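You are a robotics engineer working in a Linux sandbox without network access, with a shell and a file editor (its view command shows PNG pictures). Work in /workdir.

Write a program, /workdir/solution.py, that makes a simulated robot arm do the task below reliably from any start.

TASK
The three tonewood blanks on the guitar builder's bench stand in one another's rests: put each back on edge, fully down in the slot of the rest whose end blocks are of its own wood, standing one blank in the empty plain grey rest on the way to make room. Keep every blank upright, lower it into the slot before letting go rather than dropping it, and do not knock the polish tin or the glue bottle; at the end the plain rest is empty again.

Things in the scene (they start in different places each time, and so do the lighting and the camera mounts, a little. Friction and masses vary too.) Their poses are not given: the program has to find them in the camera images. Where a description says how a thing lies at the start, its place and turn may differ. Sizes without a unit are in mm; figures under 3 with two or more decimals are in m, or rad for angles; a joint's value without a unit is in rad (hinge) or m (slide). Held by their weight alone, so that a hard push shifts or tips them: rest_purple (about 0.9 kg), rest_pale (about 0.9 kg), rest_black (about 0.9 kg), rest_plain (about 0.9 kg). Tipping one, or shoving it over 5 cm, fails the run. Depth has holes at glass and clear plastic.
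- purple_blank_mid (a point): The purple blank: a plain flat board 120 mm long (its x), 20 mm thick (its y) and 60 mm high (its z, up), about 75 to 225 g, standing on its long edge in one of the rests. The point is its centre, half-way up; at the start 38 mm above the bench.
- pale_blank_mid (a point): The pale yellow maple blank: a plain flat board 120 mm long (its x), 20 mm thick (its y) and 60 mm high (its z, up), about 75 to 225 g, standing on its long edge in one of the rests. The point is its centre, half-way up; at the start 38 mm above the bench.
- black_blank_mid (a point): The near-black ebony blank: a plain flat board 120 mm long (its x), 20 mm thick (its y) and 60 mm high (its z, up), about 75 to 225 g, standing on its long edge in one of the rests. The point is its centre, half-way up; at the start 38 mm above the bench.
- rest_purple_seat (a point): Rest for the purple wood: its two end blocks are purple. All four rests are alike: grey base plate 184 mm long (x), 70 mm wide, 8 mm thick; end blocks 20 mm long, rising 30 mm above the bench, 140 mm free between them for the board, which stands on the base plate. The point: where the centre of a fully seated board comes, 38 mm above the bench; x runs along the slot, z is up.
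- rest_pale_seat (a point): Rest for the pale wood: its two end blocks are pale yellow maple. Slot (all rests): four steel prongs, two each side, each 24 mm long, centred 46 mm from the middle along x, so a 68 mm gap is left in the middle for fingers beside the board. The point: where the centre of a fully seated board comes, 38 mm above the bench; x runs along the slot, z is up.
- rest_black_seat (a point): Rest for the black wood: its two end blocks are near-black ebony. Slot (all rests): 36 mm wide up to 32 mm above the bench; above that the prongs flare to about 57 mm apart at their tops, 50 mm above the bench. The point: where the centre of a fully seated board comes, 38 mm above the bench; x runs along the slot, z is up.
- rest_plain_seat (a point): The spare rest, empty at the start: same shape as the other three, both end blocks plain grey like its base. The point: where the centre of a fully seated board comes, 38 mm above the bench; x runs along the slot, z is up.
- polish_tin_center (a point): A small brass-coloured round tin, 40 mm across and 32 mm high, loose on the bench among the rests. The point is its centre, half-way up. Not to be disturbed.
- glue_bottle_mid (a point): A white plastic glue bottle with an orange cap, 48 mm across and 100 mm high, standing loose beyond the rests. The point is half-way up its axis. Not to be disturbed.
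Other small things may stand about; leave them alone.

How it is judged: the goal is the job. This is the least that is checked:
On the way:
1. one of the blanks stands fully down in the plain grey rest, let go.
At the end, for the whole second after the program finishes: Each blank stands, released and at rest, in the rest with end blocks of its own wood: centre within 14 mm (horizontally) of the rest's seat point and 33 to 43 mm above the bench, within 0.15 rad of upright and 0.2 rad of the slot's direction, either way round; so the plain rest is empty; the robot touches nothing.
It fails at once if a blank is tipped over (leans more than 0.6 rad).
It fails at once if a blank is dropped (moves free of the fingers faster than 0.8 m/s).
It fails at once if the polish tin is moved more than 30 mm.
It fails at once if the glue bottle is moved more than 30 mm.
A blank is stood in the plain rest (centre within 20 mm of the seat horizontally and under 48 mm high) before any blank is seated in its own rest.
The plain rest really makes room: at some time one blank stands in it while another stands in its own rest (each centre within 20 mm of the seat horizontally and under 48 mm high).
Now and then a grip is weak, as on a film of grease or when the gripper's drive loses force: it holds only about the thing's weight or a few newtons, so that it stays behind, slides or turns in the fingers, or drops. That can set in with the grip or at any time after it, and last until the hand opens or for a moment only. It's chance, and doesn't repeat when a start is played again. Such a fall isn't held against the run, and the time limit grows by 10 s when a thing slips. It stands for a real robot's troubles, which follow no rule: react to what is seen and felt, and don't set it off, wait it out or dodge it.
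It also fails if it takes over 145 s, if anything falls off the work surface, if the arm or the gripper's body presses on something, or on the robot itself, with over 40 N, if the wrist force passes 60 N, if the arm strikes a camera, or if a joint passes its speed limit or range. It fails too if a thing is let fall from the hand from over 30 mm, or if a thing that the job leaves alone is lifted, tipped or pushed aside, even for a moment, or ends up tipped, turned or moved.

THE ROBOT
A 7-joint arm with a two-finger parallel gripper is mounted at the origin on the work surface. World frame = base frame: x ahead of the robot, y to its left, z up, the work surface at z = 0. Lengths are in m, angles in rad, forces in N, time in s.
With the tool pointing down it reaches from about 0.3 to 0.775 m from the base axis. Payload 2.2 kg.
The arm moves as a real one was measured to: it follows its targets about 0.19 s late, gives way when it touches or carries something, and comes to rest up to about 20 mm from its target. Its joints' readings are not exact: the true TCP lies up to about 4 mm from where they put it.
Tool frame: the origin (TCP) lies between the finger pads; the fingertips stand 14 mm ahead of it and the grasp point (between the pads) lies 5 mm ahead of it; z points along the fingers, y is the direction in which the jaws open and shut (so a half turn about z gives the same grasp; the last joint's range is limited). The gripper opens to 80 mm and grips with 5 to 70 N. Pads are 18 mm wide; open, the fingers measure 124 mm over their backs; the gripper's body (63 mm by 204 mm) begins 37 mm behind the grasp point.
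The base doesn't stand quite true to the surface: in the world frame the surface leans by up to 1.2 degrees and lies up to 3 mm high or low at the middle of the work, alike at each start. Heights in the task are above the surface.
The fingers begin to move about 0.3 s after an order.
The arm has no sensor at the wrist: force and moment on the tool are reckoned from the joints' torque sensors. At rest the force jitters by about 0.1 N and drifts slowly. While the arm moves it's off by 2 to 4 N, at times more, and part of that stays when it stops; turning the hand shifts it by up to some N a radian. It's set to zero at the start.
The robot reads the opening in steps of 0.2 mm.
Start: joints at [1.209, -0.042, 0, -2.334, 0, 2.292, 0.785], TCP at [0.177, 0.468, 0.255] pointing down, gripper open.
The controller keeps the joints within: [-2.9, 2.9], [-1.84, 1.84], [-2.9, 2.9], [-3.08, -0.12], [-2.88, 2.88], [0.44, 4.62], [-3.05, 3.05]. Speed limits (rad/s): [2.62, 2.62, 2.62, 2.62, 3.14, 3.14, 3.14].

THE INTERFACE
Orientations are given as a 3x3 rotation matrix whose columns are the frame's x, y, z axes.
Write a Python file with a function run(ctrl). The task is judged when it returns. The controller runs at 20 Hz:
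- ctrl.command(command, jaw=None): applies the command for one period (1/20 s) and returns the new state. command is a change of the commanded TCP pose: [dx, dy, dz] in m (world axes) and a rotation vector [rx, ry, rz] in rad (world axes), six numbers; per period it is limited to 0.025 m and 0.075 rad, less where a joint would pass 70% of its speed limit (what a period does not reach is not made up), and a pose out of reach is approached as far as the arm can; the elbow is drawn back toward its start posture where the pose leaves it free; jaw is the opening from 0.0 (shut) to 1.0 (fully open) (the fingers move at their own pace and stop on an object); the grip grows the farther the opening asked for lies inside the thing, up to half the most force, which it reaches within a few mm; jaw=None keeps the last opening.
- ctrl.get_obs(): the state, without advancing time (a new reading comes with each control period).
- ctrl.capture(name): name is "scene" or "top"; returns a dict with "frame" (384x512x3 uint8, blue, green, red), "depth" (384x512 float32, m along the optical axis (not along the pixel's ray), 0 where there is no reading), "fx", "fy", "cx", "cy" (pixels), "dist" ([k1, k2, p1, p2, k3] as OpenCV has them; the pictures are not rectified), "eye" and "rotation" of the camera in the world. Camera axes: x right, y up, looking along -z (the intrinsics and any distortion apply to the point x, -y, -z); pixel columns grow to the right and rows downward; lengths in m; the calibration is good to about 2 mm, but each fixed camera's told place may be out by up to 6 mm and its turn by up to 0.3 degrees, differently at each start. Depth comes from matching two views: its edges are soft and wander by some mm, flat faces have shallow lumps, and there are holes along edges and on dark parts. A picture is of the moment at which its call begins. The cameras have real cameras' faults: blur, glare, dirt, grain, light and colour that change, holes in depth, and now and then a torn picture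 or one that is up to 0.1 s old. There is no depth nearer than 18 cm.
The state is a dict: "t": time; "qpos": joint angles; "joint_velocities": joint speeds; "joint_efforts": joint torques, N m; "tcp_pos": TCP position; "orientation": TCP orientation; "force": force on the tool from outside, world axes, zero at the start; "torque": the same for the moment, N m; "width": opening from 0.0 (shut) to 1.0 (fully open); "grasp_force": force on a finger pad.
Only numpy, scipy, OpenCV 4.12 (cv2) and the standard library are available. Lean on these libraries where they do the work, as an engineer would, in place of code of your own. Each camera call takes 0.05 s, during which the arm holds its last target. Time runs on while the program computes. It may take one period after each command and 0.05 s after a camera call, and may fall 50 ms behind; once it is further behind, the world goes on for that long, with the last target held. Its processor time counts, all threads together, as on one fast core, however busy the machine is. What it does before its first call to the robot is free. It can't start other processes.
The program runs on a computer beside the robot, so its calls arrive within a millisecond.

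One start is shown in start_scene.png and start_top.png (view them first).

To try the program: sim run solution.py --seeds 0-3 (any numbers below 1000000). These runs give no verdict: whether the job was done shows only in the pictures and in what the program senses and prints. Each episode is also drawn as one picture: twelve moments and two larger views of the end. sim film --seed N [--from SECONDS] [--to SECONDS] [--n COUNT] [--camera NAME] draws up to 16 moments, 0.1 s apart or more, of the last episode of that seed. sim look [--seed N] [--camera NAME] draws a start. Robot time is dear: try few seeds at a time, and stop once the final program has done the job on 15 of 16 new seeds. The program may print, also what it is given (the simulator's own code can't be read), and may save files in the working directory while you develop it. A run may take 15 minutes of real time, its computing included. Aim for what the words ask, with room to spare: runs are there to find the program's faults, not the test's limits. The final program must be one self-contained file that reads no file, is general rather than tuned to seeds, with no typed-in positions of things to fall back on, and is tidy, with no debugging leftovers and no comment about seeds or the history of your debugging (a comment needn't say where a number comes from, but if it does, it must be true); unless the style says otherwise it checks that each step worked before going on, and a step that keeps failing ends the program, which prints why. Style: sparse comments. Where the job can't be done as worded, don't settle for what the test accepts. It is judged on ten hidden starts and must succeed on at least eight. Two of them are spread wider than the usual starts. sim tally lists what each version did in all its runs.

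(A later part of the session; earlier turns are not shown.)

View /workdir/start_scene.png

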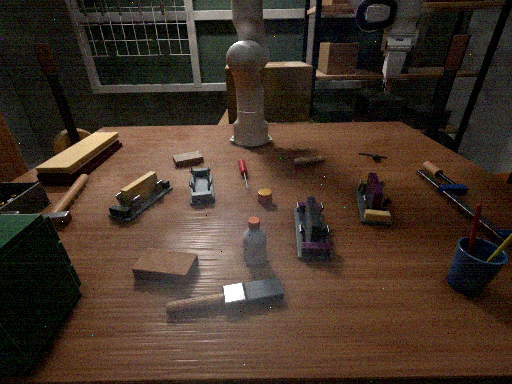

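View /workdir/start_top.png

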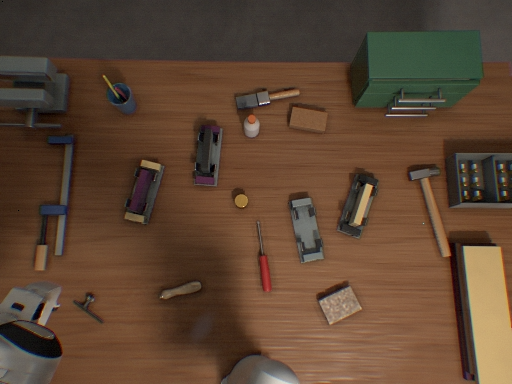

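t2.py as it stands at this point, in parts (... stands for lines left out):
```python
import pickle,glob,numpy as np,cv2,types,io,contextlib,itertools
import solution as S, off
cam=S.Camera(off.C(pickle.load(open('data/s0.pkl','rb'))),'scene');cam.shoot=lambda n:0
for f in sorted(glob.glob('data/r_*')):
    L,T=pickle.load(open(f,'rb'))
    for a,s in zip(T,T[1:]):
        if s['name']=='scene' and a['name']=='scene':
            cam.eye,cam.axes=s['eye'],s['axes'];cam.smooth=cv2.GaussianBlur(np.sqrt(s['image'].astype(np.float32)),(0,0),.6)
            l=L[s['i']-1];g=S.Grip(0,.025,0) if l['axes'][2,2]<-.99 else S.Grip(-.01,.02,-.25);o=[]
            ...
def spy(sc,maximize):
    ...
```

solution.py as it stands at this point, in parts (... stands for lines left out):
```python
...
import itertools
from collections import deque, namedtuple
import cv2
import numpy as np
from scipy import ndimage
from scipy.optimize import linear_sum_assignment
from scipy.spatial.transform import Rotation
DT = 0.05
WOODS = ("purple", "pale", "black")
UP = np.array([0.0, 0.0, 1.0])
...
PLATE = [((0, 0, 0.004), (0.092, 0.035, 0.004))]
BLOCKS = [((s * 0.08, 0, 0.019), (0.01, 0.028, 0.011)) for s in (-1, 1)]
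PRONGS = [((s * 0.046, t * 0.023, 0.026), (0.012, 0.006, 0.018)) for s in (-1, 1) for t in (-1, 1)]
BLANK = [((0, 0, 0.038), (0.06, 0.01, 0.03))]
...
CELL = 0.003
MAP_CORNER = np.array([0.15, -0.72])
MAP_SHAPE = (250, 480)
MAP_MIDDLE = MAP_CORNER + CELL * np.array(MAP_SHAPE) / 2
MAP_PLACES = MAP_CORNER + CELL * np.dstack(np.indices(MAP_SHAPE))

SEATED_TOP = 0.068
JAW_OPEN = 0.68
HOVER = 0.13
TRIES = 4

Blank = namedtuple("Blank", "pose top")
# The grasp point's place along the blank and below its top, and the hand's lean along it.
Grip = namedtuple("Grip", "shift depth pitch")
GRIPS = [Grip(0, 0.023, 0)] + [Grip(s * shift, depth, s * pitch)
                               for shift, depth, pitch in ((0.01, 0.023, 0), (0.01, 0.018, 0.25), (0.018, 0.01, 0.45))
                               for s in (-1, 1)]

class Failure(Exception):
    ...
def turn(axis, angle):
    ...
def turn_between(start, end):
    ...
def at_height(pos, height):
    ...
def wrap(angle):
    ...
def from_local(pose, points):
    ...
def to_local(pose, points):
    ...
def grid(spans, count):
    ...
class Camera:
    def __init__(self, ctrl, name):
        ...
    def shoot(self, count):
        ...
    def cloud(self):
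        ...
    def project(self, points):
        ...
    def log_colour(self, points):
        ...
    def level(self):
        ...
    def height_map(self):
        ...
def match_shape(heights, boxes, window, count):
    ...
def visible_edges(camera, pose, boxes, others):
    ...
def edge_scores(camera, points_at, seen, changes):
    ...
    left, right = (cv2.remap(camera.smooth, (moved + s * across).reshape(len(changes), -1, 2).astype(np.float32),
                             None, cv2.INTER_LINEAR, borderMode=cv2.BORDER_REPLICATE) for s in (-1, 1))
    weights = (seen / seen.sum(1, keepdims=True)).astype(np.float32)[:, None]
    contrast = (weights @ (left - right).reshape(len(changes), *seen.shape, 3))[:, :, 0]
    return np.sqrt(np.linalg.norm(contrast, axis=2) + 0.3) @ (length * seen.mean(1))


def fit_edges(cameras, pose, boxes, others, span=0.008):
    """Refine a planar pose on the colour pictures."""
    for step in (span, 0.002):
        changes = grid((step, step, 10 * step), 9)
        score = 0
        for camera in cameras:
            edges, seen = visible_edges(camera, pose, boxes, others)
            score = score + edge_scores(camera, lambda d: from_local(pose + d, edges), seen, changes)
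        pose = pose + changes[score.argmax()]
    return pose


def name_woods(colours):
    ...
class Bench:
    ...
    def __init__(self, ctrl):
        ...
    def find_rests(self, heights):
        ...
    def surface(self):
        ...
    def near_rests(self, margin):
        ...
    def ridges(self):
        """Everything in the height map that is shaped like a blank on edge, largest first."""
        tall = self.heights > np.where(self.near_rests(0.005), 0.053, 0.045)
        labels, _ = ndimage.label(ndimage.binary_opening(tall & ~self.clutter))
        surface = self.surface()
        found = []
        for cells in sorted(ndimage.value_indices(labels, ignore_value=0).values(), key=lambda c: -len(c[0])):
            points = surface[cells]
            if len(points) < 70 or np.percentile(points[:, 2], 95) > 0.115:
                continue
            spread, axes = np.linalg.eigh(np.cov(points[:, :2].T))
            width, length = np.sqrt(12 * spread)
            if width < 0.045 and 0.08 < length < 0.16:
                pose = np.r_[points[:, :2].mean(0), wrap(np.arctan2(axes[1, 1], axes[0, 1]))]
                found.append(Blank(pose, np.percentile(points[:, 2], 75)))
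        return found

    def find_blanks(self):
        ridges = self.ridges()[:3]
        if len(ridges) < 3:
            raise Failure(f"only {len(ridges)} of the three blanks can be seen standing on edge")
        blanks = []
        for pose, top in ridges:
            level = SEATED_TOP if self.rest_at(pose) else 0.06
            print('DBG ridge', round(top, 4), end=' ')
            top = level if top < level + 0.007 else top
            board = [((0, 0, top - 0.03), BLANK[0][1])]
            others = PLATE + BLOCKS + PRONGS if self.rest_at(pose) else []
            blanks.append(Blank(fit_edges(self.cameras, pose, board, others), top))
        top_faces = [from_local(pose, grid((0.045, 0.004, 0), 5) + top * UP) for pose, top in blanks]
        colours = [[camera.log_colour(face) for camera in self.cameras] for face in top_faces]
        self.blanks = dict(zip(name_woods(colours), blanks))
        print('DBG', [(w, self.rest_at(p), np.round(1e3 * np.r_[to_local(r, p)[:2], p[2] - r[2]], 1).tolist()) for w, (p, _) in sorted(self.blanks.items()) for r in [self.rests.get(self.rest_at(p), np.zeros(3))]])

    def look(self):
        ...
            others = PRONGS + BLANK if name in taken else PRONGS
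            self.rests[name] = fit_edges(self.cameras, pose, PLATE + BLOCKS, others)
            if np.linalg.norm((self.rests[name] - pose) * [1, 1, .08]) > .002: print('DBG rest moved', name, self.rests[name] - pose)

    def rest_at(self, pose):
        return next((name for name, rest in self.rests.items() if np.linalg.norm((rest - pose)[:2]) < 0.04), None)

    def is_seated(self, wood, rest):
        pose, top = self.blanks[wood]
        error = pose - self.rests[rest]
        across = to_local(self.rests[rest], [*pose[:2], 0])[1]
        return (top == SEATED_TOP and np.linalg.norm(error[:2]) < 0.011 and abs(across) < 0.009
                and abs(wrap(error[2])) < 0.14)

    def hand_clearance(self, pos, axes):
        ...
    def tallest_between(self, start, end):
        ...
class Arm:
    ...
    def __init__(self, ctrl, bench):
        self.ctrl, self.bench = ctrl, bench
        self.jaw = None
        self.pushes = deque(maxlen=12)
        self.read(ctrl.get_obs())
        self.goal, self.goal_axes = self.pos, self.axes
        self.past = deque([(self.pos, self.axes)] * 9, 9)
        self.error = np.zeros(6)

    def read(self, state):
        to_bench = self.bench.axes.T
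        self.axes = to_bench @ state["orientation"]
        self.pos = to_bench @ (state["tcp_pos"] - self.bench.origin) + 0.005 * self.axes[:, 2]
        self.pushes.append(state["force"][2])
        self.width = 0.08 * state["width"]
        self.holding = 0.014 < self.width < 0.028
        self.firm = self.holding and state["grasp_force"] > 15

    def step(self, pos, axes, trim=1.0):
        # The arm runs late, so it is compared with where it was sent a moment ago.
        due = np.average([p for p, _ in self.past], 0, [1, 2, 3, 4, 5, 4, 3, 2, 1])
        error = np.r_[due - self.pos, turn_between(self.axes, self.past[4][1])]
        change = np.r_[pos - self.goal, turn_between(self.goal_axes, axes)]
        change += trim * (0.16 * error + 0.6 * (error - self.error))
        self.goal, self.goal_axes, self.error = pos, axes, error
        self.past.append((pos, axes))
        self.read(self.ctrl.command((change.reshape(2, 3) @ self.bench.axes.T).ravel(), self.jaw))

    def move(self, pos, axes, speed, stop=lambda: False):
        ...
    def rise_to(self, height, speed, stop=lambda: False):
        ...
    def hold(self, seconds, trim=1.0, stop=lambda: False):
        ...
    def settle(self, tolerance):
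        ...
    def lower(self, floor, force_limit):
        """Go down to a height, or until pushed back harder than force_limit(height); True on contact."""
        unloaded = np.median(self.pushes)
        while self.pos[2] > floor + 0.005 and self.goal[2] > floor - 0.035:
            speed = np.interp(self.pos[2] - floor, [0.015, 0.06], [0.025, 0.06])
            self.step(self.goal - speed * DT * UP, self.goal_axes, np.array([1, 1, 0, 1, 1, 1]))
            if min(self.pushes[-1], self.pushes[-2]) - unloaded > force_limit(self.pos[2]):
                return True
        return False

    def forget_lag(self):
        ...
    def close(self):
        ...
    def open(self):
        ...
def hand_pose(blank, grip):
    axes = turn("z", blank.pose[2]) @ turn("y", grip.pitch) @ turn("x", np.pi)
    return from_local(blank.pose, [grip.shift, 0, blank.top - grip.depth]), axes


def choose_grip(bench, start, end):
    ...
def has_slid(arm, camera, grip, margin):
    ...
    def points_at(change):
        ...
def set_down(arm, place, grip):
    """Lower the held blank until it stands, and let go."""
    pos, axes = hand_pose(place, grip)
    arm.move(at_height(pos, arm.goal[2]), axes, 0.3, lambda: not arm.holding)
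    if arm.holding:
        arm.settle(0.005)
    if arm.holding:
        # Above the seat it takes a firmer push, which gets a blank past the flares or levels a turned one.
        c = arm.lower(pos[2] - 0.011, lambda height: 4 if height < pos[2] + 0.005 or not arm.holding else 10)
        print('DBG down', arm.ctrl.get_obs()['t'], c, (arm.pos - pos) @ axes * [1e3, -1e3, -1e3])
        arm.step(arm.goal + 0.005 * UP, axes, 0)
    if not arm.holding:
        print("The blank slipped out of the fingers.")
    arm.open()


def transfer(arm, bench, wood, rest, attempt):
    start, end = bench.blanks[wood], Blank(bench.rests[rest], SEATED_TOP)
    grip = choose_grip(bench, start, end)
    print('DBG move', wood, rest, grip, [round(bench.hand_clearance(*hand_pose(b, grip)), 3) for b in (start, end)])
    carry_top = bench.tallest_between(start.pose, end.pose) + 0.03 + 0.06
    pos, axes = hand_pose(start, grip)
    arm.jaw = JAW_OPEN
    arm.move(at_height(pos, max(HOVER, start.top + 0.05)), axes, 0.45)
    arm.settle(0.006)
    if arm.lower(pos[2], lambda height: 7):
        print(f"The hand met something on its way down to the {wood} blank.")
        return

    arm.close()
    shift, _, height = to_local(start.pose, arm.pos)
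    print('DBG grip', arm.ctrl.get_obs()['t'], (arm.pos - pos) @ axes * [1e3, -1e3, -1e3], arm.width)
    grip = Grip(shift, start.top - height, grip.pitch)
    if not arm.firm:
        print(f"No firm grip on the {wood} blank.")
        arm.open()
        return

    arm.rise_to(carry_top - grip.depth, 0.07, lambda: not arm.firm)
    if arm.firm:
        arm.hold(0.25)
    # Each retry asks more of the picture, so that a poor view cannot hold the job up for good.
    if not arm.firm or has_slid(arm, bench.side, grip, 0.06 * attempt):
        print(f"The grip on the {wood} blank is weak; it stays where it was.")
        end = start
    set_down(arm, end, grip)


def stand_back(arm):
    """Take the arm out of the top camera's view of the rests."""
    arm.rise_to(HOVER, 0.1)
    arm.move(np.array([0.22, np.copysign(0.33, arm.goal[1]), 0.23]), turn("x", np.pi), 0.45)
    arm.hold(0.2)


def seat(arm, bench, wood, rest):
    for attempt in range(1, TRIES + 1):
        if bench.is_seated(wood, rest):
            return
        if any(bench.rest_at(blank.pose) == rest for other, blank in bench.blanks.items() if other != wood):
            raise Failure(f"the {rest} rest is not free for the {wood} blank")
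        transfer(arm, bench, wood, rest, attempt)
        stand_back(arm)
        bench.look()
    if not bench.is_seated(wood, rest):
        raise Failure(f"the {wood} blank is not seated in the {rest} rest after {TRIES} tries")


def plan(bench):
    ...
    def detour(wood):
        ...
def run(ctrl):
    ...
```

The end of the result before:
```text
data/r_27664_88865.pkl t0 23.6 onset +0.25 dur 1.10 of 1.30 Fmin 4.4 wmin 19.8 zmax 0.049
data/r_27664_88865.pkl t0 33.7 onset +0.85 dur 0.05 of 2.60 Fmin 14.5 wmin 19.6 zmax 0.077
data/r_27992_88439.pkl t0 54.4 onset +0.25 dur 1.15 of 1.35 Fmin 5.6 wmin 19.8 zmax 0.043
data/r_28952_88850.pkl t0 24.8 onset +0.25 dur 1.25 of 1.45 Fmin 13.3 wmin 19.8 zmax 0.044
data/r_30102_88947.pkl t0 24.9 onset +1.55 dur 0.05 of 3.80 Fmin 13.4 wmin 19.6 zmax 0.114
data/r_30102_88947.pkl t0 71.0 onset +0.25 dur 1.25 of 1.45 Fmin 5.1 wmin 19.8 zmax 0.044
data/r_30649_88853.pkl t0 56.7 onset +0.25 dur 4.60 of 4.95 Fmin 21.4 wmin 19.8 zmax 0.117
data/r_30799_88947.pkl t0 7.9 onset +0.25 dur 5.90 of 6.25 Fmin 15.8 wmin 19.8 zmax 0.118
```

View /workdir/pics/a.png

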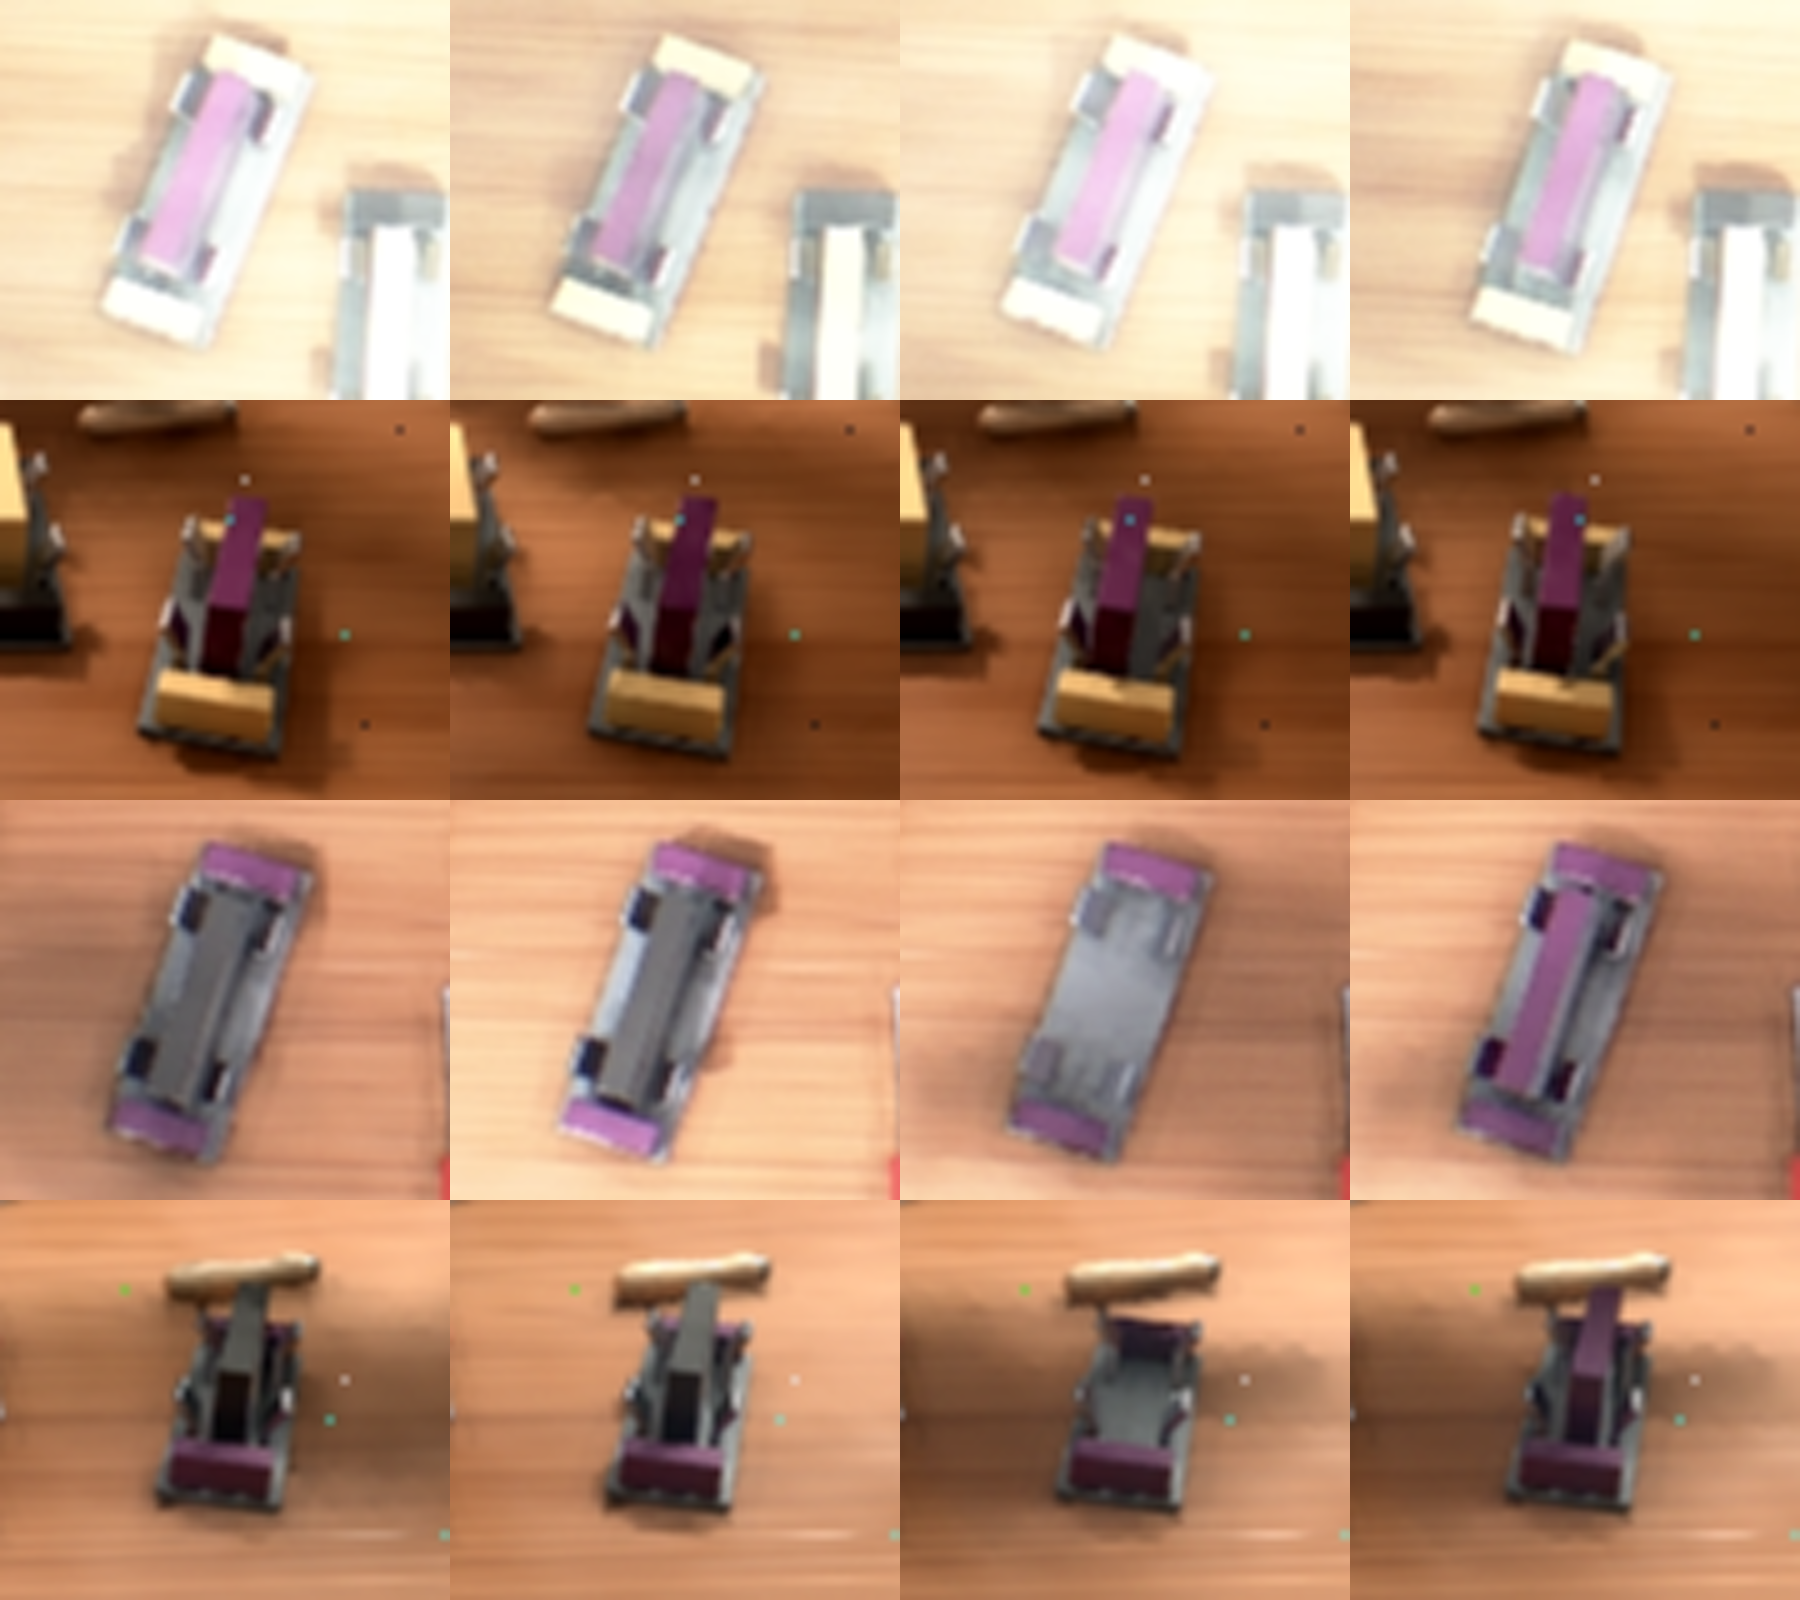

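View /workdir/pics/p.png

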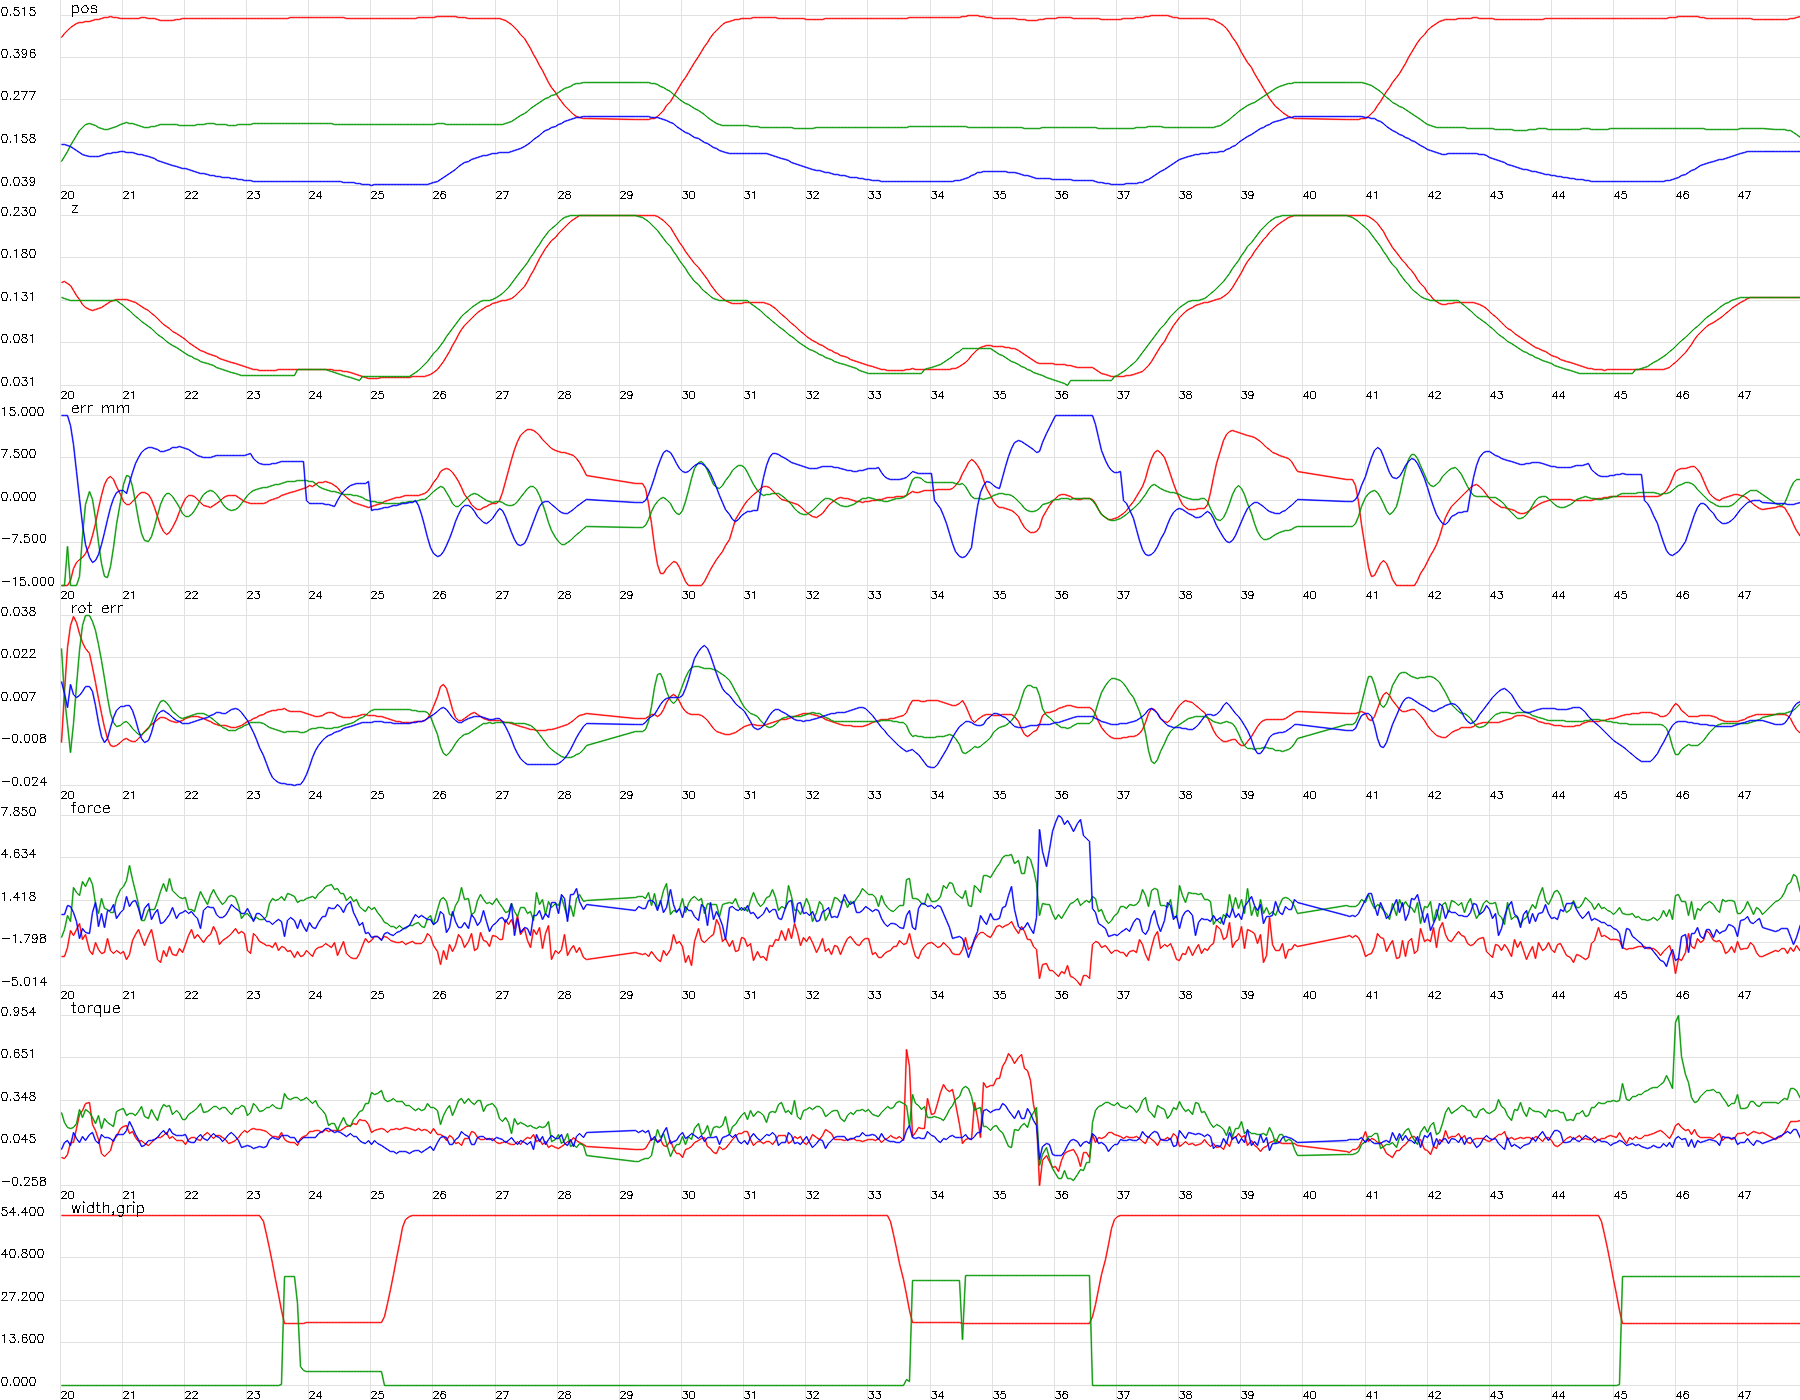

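```bash
cd /workdir; cat > t3.py <<'E'
import pickle,glob,numpy as np,cv2,io,contextlib,copy
import solution as S, off
d=pickle.load(open('data/s0.pkl','rb'));C=[S.Camera(off.C(d),n) for n in('top','scene')]
def load(c,s):
    c.image=s['image'].astype(np.float32);c.smooth=cv2.GaussianBlur(np.sqrt(c.image),(0,0),.6);c.depth=s['depth']
out=[]
for f in sorted(glob.glob('data/r_*')):
    L,T=pickle.load(open(f,'rb'));looks=[(a,b) for a,b in zip(T,T[1:]) if a['name']=='top']
    for c,s in zip(C,looks[1]): c.eye,c.axes=s['eye'].copy(),s['axes']
    B=S.Bench.__new__(S.Bench);B.top,B.side=B.cameras=C
    for n,lk in enumerate(looks):
        for c,s in zip(C,lk): load(c,s)
        B.heights=B.top.height_map()
        with contextlib.redirect_stdout(io.StringIO()):
            if n==0: B.find_rests(B.heights);B.clutter=S.ndimage.binary_dilation(B.heights>.03,iterations=2)&~B.near_rests(.025)
            B.find_blanks()
        P=B.top.cloud()
        for (w,b),r in zip(B.blanks.items(),B.ridges()):
            l=S.to_local(r.pose,P);q=P[(abs(l[:,0])<.075)&(abs(l[:,1])<.025)&(l[:,2]>r.top-.01)][:,:2]
            ax=np.linalg.eigh(np.cov(q.T))[1];p2=np.r_[q.mean(0),S.wrap(np.arctan2(ax[1,1],ax[0,1]))]
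            G=S.grid((.009,.009,.11),13);sc=[]
            for c in C:
                e,seen=S.visible_edges(c,p2,S.BLANK,S.PLATE+S.BLOCKS+S.PRONGS);sc.append(S.edge_scores(c,lambda d:S.from_local(p2+d,e),seen,G))
            out.append(dict(f=f,n=n,w=w,rest=B.rests[B.rest_at(b.pose)],fit=b.pose,ridge=r.pose,p2=p2,sc=sc))
pickle.dump(out,open('data/fits.pkl','wb'))
E
python3 t3.py; cat > t4.py <<'E'
import pickle,numpy as np,solution as S
np.set_printoptions(precision=1,suppress=True,linewidth=200)
O=[o for o in pickle.load(open('data/fits.pkl','rb'))];G=S.grid((.009,.009,.11),13)
def rep(name,fn):
    print('%-22s'%name,end='')
    for w in S.WOODS:
        E=np.array([1e3*np.r_[S.to_local(o['rest'],p)[:2],p[2]-o['rest'][2]] for o in O if o['w']==w for p in[fn(o)]])
        print(w,np.sqrt((E**2).mean(0)),abs(E).max(0),end=' ')
    print()
for k in('fit','ridge','p2'): rep(k,lambda o:o[k])
print('p2-fit',np.array([1e3*np.r_[S.to_local(o['fit'],o['p2'])[:2],o['p2'][2]-o['fit'][2]] for o in O if o['w']!='black']).std(0))
for wt in(1,.5,0):
  for pr in(0,.005,.01,.02):
    def fn(o):
        s=wt*o['sc'][0]+o['sc'][1];return o['p2']+G[(s/s.max()-pr*((G/[.003,.002,.04])**2).sum(1)).argmax()]
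    rep(f'top {wt} prior {pr}',fn)
E
python3 t4.py
```

```text
fit                   purple [ 2.9  2.8 17.7] [ 8.5 10.9 39.3] pale [ 3.   3.1 15.8] [ 8.2 12.7 64.5] black [ 2.9  2.2 31.4] [ 6.   7.7 87.4] 
ridge                 purple [ 4.9  3.  32.1] [12.8 14.2 80.4] pale [ 5.1  3.6 30.5] [10.5 14.4 86. ] black [ 4.   2.7 40.3] [ 9.9  6.8 92.4] 
p2                    purple [ 4.1  3.4 32.3] [ 9.8 15.8 65.2] pale [ 4.   4.4 29.9] [ 8.7 16.2 83.9] black [ 3.9  2.8 38.6] [12.5  6.7 95.2] 
p2-fit [ 3.   1.9 29.5]
top 1 prior 0         purple [ 3.3  2.9 19. ] [ 9.1 11.5 42.5] pale [ 3.   3.2 16.8] [ 8.6 12.7 66.2] black [ 2.8  2.3 32.8] [ 6.6  8.1 92. ] 
top 1 prior 0.005     purple [ 3.   2.9 17.5] [ 8.2 11.5 42.5] pale [ 3.1  3.2 16.4] [ 7.9 12.7 66.2] black [ 3.   2.2 30.8] [ 6.1  8.1 92. ] 
top 1 prior 0.01      purple [ 3.1  2.9 19.1] [ 8.3 11.5 70.1] pale [ 3.2  3.3 16.1] [ 7.9 12.9 66.2] black [ 3.   2.1 27.6] [ 6.1  8.1 76.9] 
top 1 prior 0.02      purple [ 3.4  3.1 20.5] [ 8.3 13.  70.1] pale [ 3.5  3.3 17. ] [ 8.2 12.9 66.2] black [ 2.9  2.3 29. ] [ 7.1  8.1 76.9] 
top 0.5 prior 0       purple [ 3.   2.9 19.5] [ 8.2 11.5 43.1] pale [ 2.9  3.1 17.1] [ 8.6 12.7 66.2] black [ 2.9  2.2 32.3] [ 6.1  8.1 95.2] 
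top 0.5 prior 0.005   purple [ 3.1  2.9 18.4] [ 8.2 11.5 43.1] pale [ 3.   3.2 16.9] [ 8.6 12.7 66.2] black [ 3.   2.  29.8] [ 6.1  8.1 92. ] 
top 0.5 prior 0.01    purple [ 3.3  2.9 17.9] [ 8.3 11.5 43.1] pale [ 3.1  3.2 16.4] [ 7.1 12.9 66.2] black [ 3.   2.1 30.2] [ 6.1  8.1 92. ] 
top 0.5 prior 0.02    purple [ 3.3  3.  21.5] [ 8.3 13.  61.4] pale [ 3.3  3.2 17.4] [ 7.8 12.9 66.2] black [ 3.   2.1 29.1] [ 7.1  8.1 84.1] 
top 0 prior 0         purple [ 3.4  2.9 22.9] [ 6.9 11.5 61.4] pale [ 3.2  3.2 21.6] [10.1 12.7 84.5] black [ 2.9  2.3 37.1] [  6.4   8.1 110.3] 
top 0 prior 0.005     purple [ 3.2  2.9 21.4] [ 6.9 11.5 61.4] pale [ 3.2  3.2 20.1] [ 8.6 12.7 66.2] black [ 2.9  1.9 32.4] [ 6.4  8.1 95.2] 
top 0 prior 0.01      purple [ 3.3  2.9 20.3] [ 8.3 11.5 61.4] pale [ 3.2  3.2 19.3] [ 8.6 12.9 66.2] black [ 3.   2.  32.5] [ 6.5  8.1 95.2] 
top 0 prior 0.02      purple [ 3.5  3.  20.8] [ 8.3 13.  61.4] pale [ 3.4  3.2 18.4] [ 7.9 12.9 66.2] black [ 3.1  2.1 32.2] [ 6.5  8.1 95.2]
```

```bash
cd /workdir; python3 - <<'E'
s=open('solution.py').read()
def rep(a,b):
    global s
    assert s.count(a)==1,a
    s=s.replace(a,b)
rep('''            blanks.append(Blank(fit_edges(self.cameras, pose, board, others), top))
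''','''            x, y, yaw = fit_edges(self.cameras, pose, board, others)
            # Shadows can skew the ebony's edges, so the depth has an equal say in the yaw.
            blanks.append(Blank(np.array([x, y, (yaw + pose[2]) / 2]), top))
''')
rep('state["grasp_force"] > 15','state["grasp_force"] > 28')
rep("0.16 * error + 0.6 *","0.15 * error + 0.4 *")
rep('''        self.jaw = None
''','''        self.jaw = None
        self.offset = np.zeros(3)
''')
rep("+ 0.005 * self.axes[:, 2]\n","+ 0.005 * self.axes[:, 2] + self.offset\n")
rep('''than force_limit(height); True on contact."""''','''than force_limit(height); returns that push."""''')
rep('''            if min(self.pushes[-1], self.pushes[-2]) - unloaded > force_limit(self.pos[2]):
                return True
        return False
''','''            push = min(self.pushes[-1], self.pushes[-2]) - unloaded
            if push > force_limit(self.pos[2]):
                return push
        return 0.0
''')
rep("        c = arm.lower(","        push = arm.lower(")
rep("['t'], c, ","['t'], round(push, 1), ")
rep("        arm.step(arm.goal + 0.005 * UP, axes, 0)\n","        arm.step(arm.goal + min(0.003 + push / STIFFNESS, 0.018) * UP, axes, 0)\n")
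rep("TRIES = 4\n","STIFFNESS = 700  # of the arm, N/m\nTRIES = 5\n")
rep('''def transfer(arm, bench, wood, rest, attempt):
''','''def transfer(arm, bench, wood, rest, attempt):
    """One try at a move; True if the blank was carried to the rest."""
''')
rep('''to the {wood} blank.")
        return
''','''to the {wood} blank.")
        return False
''')
rep('''        arm.open()
        return
''','''        arm.open()
        return False
''')
rep('''it stays where it was.")
        end = start
    set_down(arm, end, grip)
''','''putting it back.")
        source = bench.rest_at(start.pose)
        set_down(arm, Blank(bench.rests[source], SEATED_TOP) if source else start, grip)
        return False
    set_down(arm, end, grip)
    return True
''')
rep('''        transfer(arm, bench, wood, rest, attempt)
        stand_back(arm)
        bench.look()
''','''        carried = transfer(arm, bench, wood, rest, attempt)
        stand_back(arm)
        bench.look()
        if carried and bench.is_seated(wood, rest):
            # A blank that lands off the slot's middle shows how the arm and the cameras disagree.
            arm.offset += 0.6 * bench.off_middle(wood, rest)
''')
rep('''    def is_seated(self, wood, rest):
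''','''    def off_middle(self, wood, rest):
        """The vector from the slot's middle line to the blank."""
        across = turn("z", self.rests[rest][2])[:, 1]
        return across * (across @ (self.blanks[wood].pose - self.rests[rest]))

    def is_seated(self, wood, rest):
''')
rep('''        across = to_local(self.rests[rest], [*pose[:2], 0])[1]
        return (top == SEATED_TOP and np.linalg.norm(error[:2]) < 0.011 and abs(across) < 0.009
                and abs(wrap(error[2])) < 0.14)''','''        return (top == SEATED_TOP and np.linalg.norm(error[:2]) < 0.011 and abs(wrap(error[2])) < 0.14
                and np.linalg.norm(self.off_middle(wood, rest)) < 0.009)''')
s=s.replace("axes, 0.45)","axes, 0.4)").replace('np.pi), 0.45)','np.pi), 0.4)')
open('solution.py','w').write(s)
E
cat > inj.txt <<'E'

# test only: mis-place blanks on purpose to exercise the recovery paths
_sd = set_down; _n = [0]; _B = []
_bi = Bench.__init__
def _init(b, c): _bi(b, c); _B.append(b)
Bench.__init__ = _init
def set_down(arm, place, grip):
    if np.linalg.norm(place.pose[:2] - arm.pos[:2]) > .05:
        _n[0] += 1
        if _n[0] == 1:
            print('INJECT on end block'); place = Blank(np.r_[from_local(place.pose, [.017, 0, 0])[:2], place.pose[2]], place.top)
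        if _n[0] == 2:
            free = ndimage.distance_transform_edt(_B[0].heights < .012) * CELL
            free[(MAP_PLACES[..., 0] < .42) | (MAP_PLACES[..., 0] > .66) | (abs(MAP_PLACES[..., 1]) > .33)] = 0
            p = MAP_PLACES.reshape(-1, 2)[free.argmax()]; print('INJECT on bench', p, free.max())
            arm.rise_to(.17, .1); place = Blank(np.r_[p, .7], .06)
    _sd(arm, place, grip)
E
mkdir -p old; mv data/r_* old/; cat solution.py wrap.txt inj.txt > inj.py; sim run inj.py --seeds 2,11 > o2.txt 2>&1 || sim run inj.py --seeds 2-3 > o2.txt;  sed 's/DBG ridge//g; s/np.float64//g' o2.txt | cut -c1-200
```

```text
seed 2: ran (120.99 s, 3.19 s of it while the program computed)
  peaks (forces smoothed over 0.04 s; joint_speed as a share of its limit): {'wrist_N': 9.7, 'joint_speed': 0.49}
  printed:
    DBG rests [0.13 0.16 0.24 0.36] [-0.0083  0.0017] {'pale': array([ 0.4714, -0.0531, -0.3541]), 'purple': array([ 0.5021,  0.1154, -0.3291]), 'black': array([ 0.4149, -0.2301, -0.2718]), 'plain': a
     0.0658  0.0665  0.0642 DBG [('black', 'purple', [0.7, -0.3, 5.6]), ('pale', 'black', [5.5, -0.8, 13.1]), ('purple', 'pale', [-0.3, 0.5, -8.0])]
    DBG move black plain Grip(shift=0, depth=0.023, pitch=0) [(0.152), (0.155)]
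    DBG grip 8.0667 [ 0.8454  0.3901 -1.4764] 0.019766459627329196
    The grip on the black blank is weak; putting it back.
    DBG down 10.8667 5.3 [0.647  0.0611 1.9497]
     0.0651  0.0665  0.0647 DBG [('black', 'purple', [3.2, 3.4, 17.6]), ('pale', 'black', [5.4, -0.9, 6.0]), ('purple', 'pale', [0.1, 0.2, 0.5])]
    DBG move black plain Grip(shift=0, depth=0.023, pitch=0) [(0.147), (0.16)]
    DBG grip 19.925 [ 0.4449  0.5891 -0.4038] 0.01959751552795031
    DBG inhand [0.002 0.006 0.1  ] 1.013
    INJECT on end block
    DBG down 24.925 10.1 [ 2.3097  0.7012 20.0849]
     0.0776  0.066  0.0641 DBG [('black', 'plain', [13.0, 1.3, 48.1]), ('pale', 'black', [5.9, -0.3, 12.5]), ('purple', 'pale', [-0.1, 0.4, -0.5])]
    DBG move black plain Grip(shift=0, depth=0.023, pitch=0) [(0.17), (0.162)]
    DBG grip 33.2583 [ 0.6164  0.406  -1.7704] 0.019766459627329196
    DBG inhand [ 0.     0.004 -0.15 ] 1.248
    The grip on the black blank is weak; putting it back.
    DBG down 37.6083 10.1 [1.683  0.7091 7.9225]
     0.0658  0.0663  0.0643 DBG [('black', 'plain', [7.9, 1.8, 24.8]), ('pale', 'black', [5.6, -0.1, 13.1]), ('purple', 'pale', [-0.6, 0.3, 3.4])]
    DBG move purple purple Grip(shift=0, depth=0.023, pitch=0) [(0.122), (0.15)]
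    DBG grip 46.9833 [ 0.8734  0.2456 -0.82  ] 0.01959751552795031
    DBG inhand [0.004 0.002 0.   ] 0.944
    INJECT on bench [ 0.645 -0.306] 0.14773286702694158
    DBG down 54.8333 4.3 [ 0.1919 -0.5898  1.9404]
     0.066  0.0564  0.0664 DBG [('black', 'plain', [7.8, 0.2, 5.8]), ('pale', 'black', [5.6, 0.0, 10.8]), ('purple', None, [646.8, -303.9, 738.1])]
    DBG move purple purple Grip(shift=0, depth=0.023, pitch=0) [(0.048), (0.15)]
    DBG grip 64.7 [ 0.4594 -0.763  -0.5861] 0.019766459627329196
    DBG inhand [0.002 0.002 0.05 ] 0.995
    DBG down 71.7 5.7 [ 1.5097  1.1487 -2.0436]
     0.0662  0.0659  0.0656 DBG [('black', 'plain', [8.0, 0.4, 12.5]), ('pale', 'black', [6.3, -0.2, 18.5]), ('purple', 'purple', [-0.6, 2.8, 9.0])]
    DBG move pale pale Grip(shift=0, depth=0.023, pitch=0) [(0.159), (0.12)]
    DBG grip 81.9667 [ 0.8094 -0.8919 -1.275 ] 0.019766459627329196
    The grip on the pale blank is weak; putting it back.
    DBG down 83.2667 0.0 [-1.2407 -0.0368 -6.3044]
     0.0664  0.0657  0.0667 DBG [('black', 'plain', [8.6, 2.1, 40.9]), ('pale', 'black', [2.1, 0.9, 30.4]), ('purple', 'purple', [-0.1, 3.6, 8.1])]
    DBG move pale pale Grip(shift=0, depth=0.023, pitch=0) [(0.159), (0.121)]
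    DBG grip 92.1417 [ 0.6421 -0.196  -0.4273] 0.019766459627329196
    DBG inhand [0.002 0.    0.   ] 0.921
    DBG down 97.6417 4.3 [ 1.4524  0.2073 -0.6173]
     0.0658  0.0667  0.0645 DBG [('black', 'plain', [9.5, 2.0, 26.8]), ('pale', 'pale', [1.8, 0.1, -17.6]), ('purple', 'purple', [0.1, 3.5, 15.8])]
    DBG move black black Grip(shift=0, depth=0.023, pitch=0) [(0.171), (0.161)]
    DBG grip 107.9167 [ 0.7643  0.6396 -1.4807] 0.019766459627329196
    DBG inhand [-0.004  0.002  0.   ] 0.92
    DBG down 115.4667 4.4 [ 1.5212 -0.1438  1.2273]
     0.0661  0.0663  0.0638 DBG [('black', 'black', [-2.3, -0.2, -0.2]), ('pale', 'pale', [3.4, 0.3, -2.8]), ('purple', 'purple', [1.1, 3.8, 7.1])]
    DBG rest moved plain [ 0.0025  0.001  -0.005 ]
    All three blanks stand in their own rests.
    data/r_28118_15826.pkl
    weak [(9.0167, 29.2, 19.8), (9.0667, 20.2, 19.8), (9.1167, 19.3, 19.8), (9.1667, 19.2, 19.8), (9.2167, 19.2, 19.8), (9.2667, 19.2, 19.8), (9.3167, 19.2, 19.8), (9.3667, 19.2, 19.8), (9.4167, 19.2,
seed 11: ran (122.5 s, 3.3 s of it while the program computed)
  peaks (forces smoothed over 0.04 s; joint_speed as a share of its limit): {'wrist_N': 17.38, 'joint_speed': 0.71}
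  printed:
    DBG rests [0.11 0.17 0.3  0.25] [ 0.0054 -0.0032] {'black': array([0.4249, 0.0859, 0.01  ]), 'purple': array([ 0.6562, -0.0899, -0.3791]), 'pale': array([ 0.5127,  0.2051, -0.2891]), 'plain': arra
     0.0642  0.0645  0.0644 DBG [('black', 'purple', [-3.5, -1.0, 4.7]), ('pale', 'black', [1.1, -0.4, -3.3]), ('purple', 'pale', [1.4, 0.8, -7.5])]
    DBG move black plain Grip(shift=-0.01, depth=0.023, pitch=0) [(0.02), (0.145)]
    DBG grip 8.45 [-0.362   0.4397 -0.8233] 0.019766459627329196
    DBG inhand [-0.002  0.004  0.05 ] 0.944
    INJECT on end block
    DBG down 14.4 7.7 [-3.137  -1.9206  4.9118]
     0.0775  0.0642  0.0649 DBG [('black', 'plain', [17.2, -0.2, 5.7]), ('pale', 'black', [1.6, -0.4, -14.8]), ('purple', 'pale', [1.9, 0.7, -8.8])]
    DBG move black plain Grip(shift=0, depth=0.023, pitch=0) [(0.13), (0.137)]
    DBG grip 22.8083 [ 0.3755 -0.5546 -0.6096] 0.019766459627329196
    DBG inhand [ 0.002  0.006 -0.15 ] 1.104
    DBG down 27.1583 10.6 [ 0.8704 -1.2256  8.3328]
     0.0762  0.065  0.065 DBG [('black', 'plain', [1.8, -0.9, 8.6]), ('pale', 'black', [1.4, -0.3, -4.1]), ('purple', 'pale', [1.5, 0.5, -12.9])]
    DBG move black plain Grip(shift=0, depth=0.023, pitch=0) [(0.139), (0.136)]
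    DBG grip 35.5667 [ 0.3238 -0.5043 -1.2006] 0.019766459627329196
    DBG inhand [ 0.002  0.006 -0.15 ] 1.156
    DBG down 39.7667 10.4 [ 1.3596 -0.471   7.3565]
     0.0647  0.0666  0.0647 DBG [('black', 'plain', [10.3, 1.3, 30.2]), ('pale', 'black', [1.7, -0.6, -12.9]), ('purple', 'pale', [0.8, 0.8, -14.5])]
    DBG move purple purple Grip(shift=-0.01, depth=0.018, pitch=-0.25) [(0.143), (0.033)]
    DBG grip 49.65 [ 0.46    2.6932 -0.5741] 0.019766459627329196
    DBG inhand [-0.004  0.002  0.05 ] 0.985
    INJECT on bench [ 0.597 -0.33 ] 0.12156479753612887
    DBG down 58.65 4.4 [ 0.37   -1.2087  0.3068]
     0.0582  0.0663  0.0654 DBG [('black', 'plain', [8.2, 0.4, 26.8]), ('pale', 'black', [1.4, -0.7, -4.5]), ('purple', None, [595.2, -324.9, 762.4])]
    DBG move purple purple Grip(shift=-0.01, depth=0.018, pitch=-0.25) [(0.087), (0.032)]
    DBG grip 68.075 [ 0.0578 -0.9917 -0.4925] 0.019935403726708077
    The grip on the purple blank is weak; putting it back.
    DBG down 69.175 0.0 [-1.7209  0.1571 -7.0636]
     0.0664  0.0584  0.0648 DBG [('black', 'plain', [9.3, 1.2, 26.0]), ('pale', 'black', [0.6, -0.4, -19.1]), ('purple', None, [591.6, -320.3, 800.2])]
    DBG move purple purple Grip(shift=-0.01, depth=0.018, pitch=-0.25) [(0.085), (0.032)]
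    DBG grip 78.7833 [-0.0239 -1.0009 -0.5401] 0.019935403726708077
    DBG inhand [0.004 0.006 0.1  ] 1.009
    DBG down 85.3333 4.2 [1.7066 0.6008 0.1776]
     0.0663  0.0635  0.0638 DBG [('black', 'plain', [9.5, 1.0, 31.2]), ('pale', 'black', [1.0, -0.7, -3.8]), ('purple', 'purple', [0.8, -6.5, -10.4])]
    DBG move pale pale Grip(shift=0, depth=0.023, pitch=0) [(0.068), (0.131)]
    DBG grip 95.3083 [ 0.8978 -0.064  -1.1434] 0.019766459627329196
    DBG inhand [ 0.002 -0.014 -0.2  ] 1.019
    DBG down 100.7583 5.5 [0.8628 0.5466 0.7668]
     0.065  0.0662  0.0644 DBG [('black', 'plain', [6.3, -1.5, 46.5]), ('pale', 'pale', [0.8, -1.3, 11.1]), ('purple', 'purple', [0.5, -6.4, -10.5])]
    DBG move black black Grip(shift=0, depth=0.023, pitch=0) [(0.135), (0.069)]
    DBG grip 110.9417 [ 0.1257 -1.4012 -1.3296] 0.019935403726708077
    DBG inhand [0.002 0.    0.   ] 0.988
    DBG down 116.7917 5.6 [1.5554 0.2211 0.1992]
     0.0652  0.0645  0.0649 DBG [('black', 'black', [-1.1, 0.3, -44.6]), ('pale', 'pale', [0.2, -1.2, 27.2]), ('purple', 'purple', [0.5, -5.8, -11.0])]
    All three blanks stand in their own rests.
    data/r_27664_15826.pkl
    weak [(68.125, 24.4, 19.8), (68.175, 18.0, 19.8), (68.225, 17.4, 19.8), (68.275, 17.3, 19.8), (68.325, 17.3, 19.8), (68.375, 17.3, 19.8), (68.425, 17.3, 19.8), (68.475, 17.3, 19.8), (68.525, 17.3,
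seed 2 drawn, picture: /workdir/pics/film_22_2.png
seed 11 drawn, picture: /workdir/pics/film_22_11.png
2 run
```

```bash
cd /workdir; python3 - <<'E'
s=open('solution.py').read()
def rep(a,b):
    global s
    assert s.count(a)==1,a
    s=s.replace(a,b)
rep('Blank = namedtuple("Blank", "pose top")','# The planar pose, height and slope of a blank\'s top face.\nBlank = namedtuple("Blank", "pose top pitch", defaults=[0.0])')
rep('''def fit_edges(cameras, pose, boxes, others, span=0.008):
    """Refine a planar pose on the colour pictures."""
''','''def fit_edges(cameras, pose, boxes, others, span=0.008, pitch=0.0):
    """Refine a planar pose on the colour pictures; pitch is about the top of the first box."""
    pivot = np.add(*boxes[0]) * UP
''')
rep('''            edges, seen = visible_edges(camera, pose, boxes, others)
''','''            edges, seen = visible_edges(camera, pose, boxes, others)
            edges = (edges - pivot) @ turn("y", pitch).T + pivot
''')
rep('''                found.append(Blank(pose, np.percentile(points[:, 2], 75)))
''','''                crest = to_local(pose, points)
                crest = crest[(abs(crest[:, :2]) < [0.045, 0.007]).all(1)]
                pitch = -np.arctan(np.polyfit(crest[:, 0], crest[:, 2], 1)[0])
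                found.append(Blank(pose, np.percentile(points[:, 2], 75), pitch))
''')
rep("for pose, top in ridges:","for pose, top, pitch in ridges:")
rep("round(top, 4), end","round(top, 4), round(pitch, 2), end")
rep('''            top = level if top < level + 0.007 else top
''','''            if top < level + 0.005:
                top, pitch = level, 0.0
''')
rep("pose, board, others)\n            #","pose, board, others, pitch=pitch)\n            #")
rep("/ 2]), top))","/ 2]), top, pitch))")
rep("for pose, top in blanks]","for pose, top, _ in blanks]")
rep("for w, (p, _) in","for w, (p, _, _) in")
rep("pose, top = self.blanks[wood]","pose, top, _ = self.blanks[wood]")
rep('''    axes = turn("z", blank.pose[2]) @ turn("y", grip.pitch) @ turn("x", np.pi)
    return from_local(blank.pose, [grip.shift, 0, blank.top - grip.depth]), axes
''','''    axes = turn("z", blank.pose[2]) @ turn("y", blank.pitch)
    pos = at_height(blank.pose, blank.top) + axes @ [grip.shift, 0, -grip.depth]
    return pos, axes @ turn("y", grip.pitch) @ turn("x", np.pi)
''')
rep('''    shift, _, height = to_local(start.pose, arm.pos)
''','''    shift, _, height = (to_local(start.pose, arm.pos) - start.top * UP) @ turn("y", start.pitch)
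''')
rep("Grip(shift, start.top - height,","Grip(shift, -height,")
open('solution.py','w').write(s)
E
python3 - <<'E'
import pickle,numpy as np
L=pickle.load(open('/workdir/data/r_27664_15826.pkl','rb'))[0]
v=np.array([l['joint_velocities'] for l in L]);i=abs(v).max(1).argmax();print(L[i]['t'],v[i].round(2),L[i]['pos'],L[i]['qpos'].round(2))
q=np.array([l['qpos'] for l in L]);print(q.min(0).round(2),q.max(0).round(2))
E
sed -i 's/_n\[0\] == 2/_n[0] == -2/' inj.txt; cat solution.py wrap.txt inj.txt > inj.py; sim run inj.py --seeds 1 > o2.txt; sed 's/DBG ridge//g; s/np.float64//g' o2.txt | cut -c1-200
```

```text
45.55 [-0.56  0.84  0.8   0.63 -1.98  0.1   2.23] [0.41416929 0.05958894 0.16132513] [-0.55 -0.16  0.74 -2.79 -0.04  2.84  1.23]
[-0.95 -0.38 -0.65 -2.9  -0.71  2.29 -0.79] [ 1.21  0.81  0.78 -1.71  0.41  2.95  2.11]
seed 1: ran (85.91 s, 2.66 s of it while the program computed)
  peaks (forces smoothed over 0.04 s; joint_speed as a share of its limit): {'wrist_N': 9.52, 'joint_speed': 0.45}
  printed:
    DBG rests [0.18 0.2  0.27 0.48] [ 0.009  -0.0096] {'pale': array([ 0.5845, -0.0603, -0.07  ]), 'black': array([0.5995, 0.2022, 0.0225]), 'purple': array([0.5465, 0.3869, 0.3616]), 'plain': array([
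     0.0648 0.03  0.0637 -0.01  0.0645 0.06 DBG [('black', 'purple', [1.9, -1.9, 29.2]), ('pale', 'black', [2.0, 0.9, 15.7]), ('purple', 'pale', [-3.9, -0.1, -0.1])]
    DBG move purple plain Grip(shift=0, depth=0.023, pitch=0) [(0.098), (0.089)]
    DBG grip 8.0917 [ 1.003  -0.4592 -0.806 ] 0.019766459627329196
    DBG inhand [0.006 0.006 0.1  ] 1.003
    INJECT on end block
    DBG down 13.7417 10.4 [ 1.6759 -2.0336 21.8941]
     0.076 -0.13  0.0649 0.02  0.0636 -0.0 DBG [('black', 'purple', [1.7, -2.0, 24.6]), ('pale', 'black', [1.6, 0.9, 23.9]), ('purple', 'plain', [9.2, 4.8, -7.0])]
    DBG move purple plain Grip(shift=0, depth=0.023, pitch=0) [(0.101), (0.095)]
    DBG grip 22.5917 [ 1.4517 -1.4877  0.1668] 0.020273291925465838
    DBG inhand [ 0.008  0.002 -0.05 ] 0.894
    DBG down 27.2917 4.1 [ 1.3145 -0.8433 -1.1327]
     0.0652 0.02  0.0655 0.02  0.0635 0.01 DBG [('black', 'purple', [1.6, -2.6, 29.4]), ('pale', 'black', [0.5, 1.2, 8.6]), ('purple', 'plain', [7.1, 7.2, 20.5])]
    DBG rest moved plain [-0.0005  0.0025  0.01  ]
    DBG move pale pale Grip(shift=0, depth=0.023, pitch=0) [(0.103), (0.099)]
    DBG grip 37.725 [ 0.8259  0.347  -0.9692] 0.019766459627329196
    DBG inhand [-0.002  0.002  0.05 ] 0.935
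    DBG down 43.725 4.4 [1.3068 0.1512 0.6839]
     0.0651 0.04  0.0644 0.03  0.0641 0.02 DBG [('black', 'purple', [1.7, -2.0, 26.3]), ('pale', 'pale', [1.2, 2.4, 28.7]), ('purple', 'plain', [7.7, 4.6, 4.6])]
    DBG move black black Grip(shift=0, depth=0.023, pitch=0) [(0.173), (0.103)]
    DBG grip 54.825 [ 0.6219  0.7145 -0.7233] 0.01959751552795031
    DBG inhand [-0.004  0.     0.   ] 0.866
    DBG down 60.425 4.3 [1.0563 0.6315 0.5217]
     0.0641 -0.01  0.0638 0.01  0.0641 0.02 DBG [('black', 'black', [0.8, -1.0, 16.4]), ('pale', 'pale', [1.6, 2.2, 27.0]), ('purple', 'plain', [6.7, 4.4, 12.1])]
    DBG move purple purple Grip(shift=0, depth=0.023, pitch=0) [(0.102), (0.176)]
    DBG grip 71.2167 [ 0.1453 -1.9228 -0.732 ] 0.019766459627329196
    DBG inhand [0.006 0.    0.   ] 0.891
    DBG down 80.1167 4.4 [ 1.238   0.2945 -3.0886]
     0.0641 0.02  0.0646 0.01  0.0641 0.01 DBG [('black', 'black', [2.1, -1.2, 14.2]), ('pale', 'pale', [1.3, 2.1, 16.1]), ('purple', 'purple', [-0.1, -3.8, -16.2])]
    All three blanks stand in their own rests.
    data/r_26983_16211.pkl
    weak []
seed 1 drawn, picture: /workdir/pics/film_23_1.png
1 run
```

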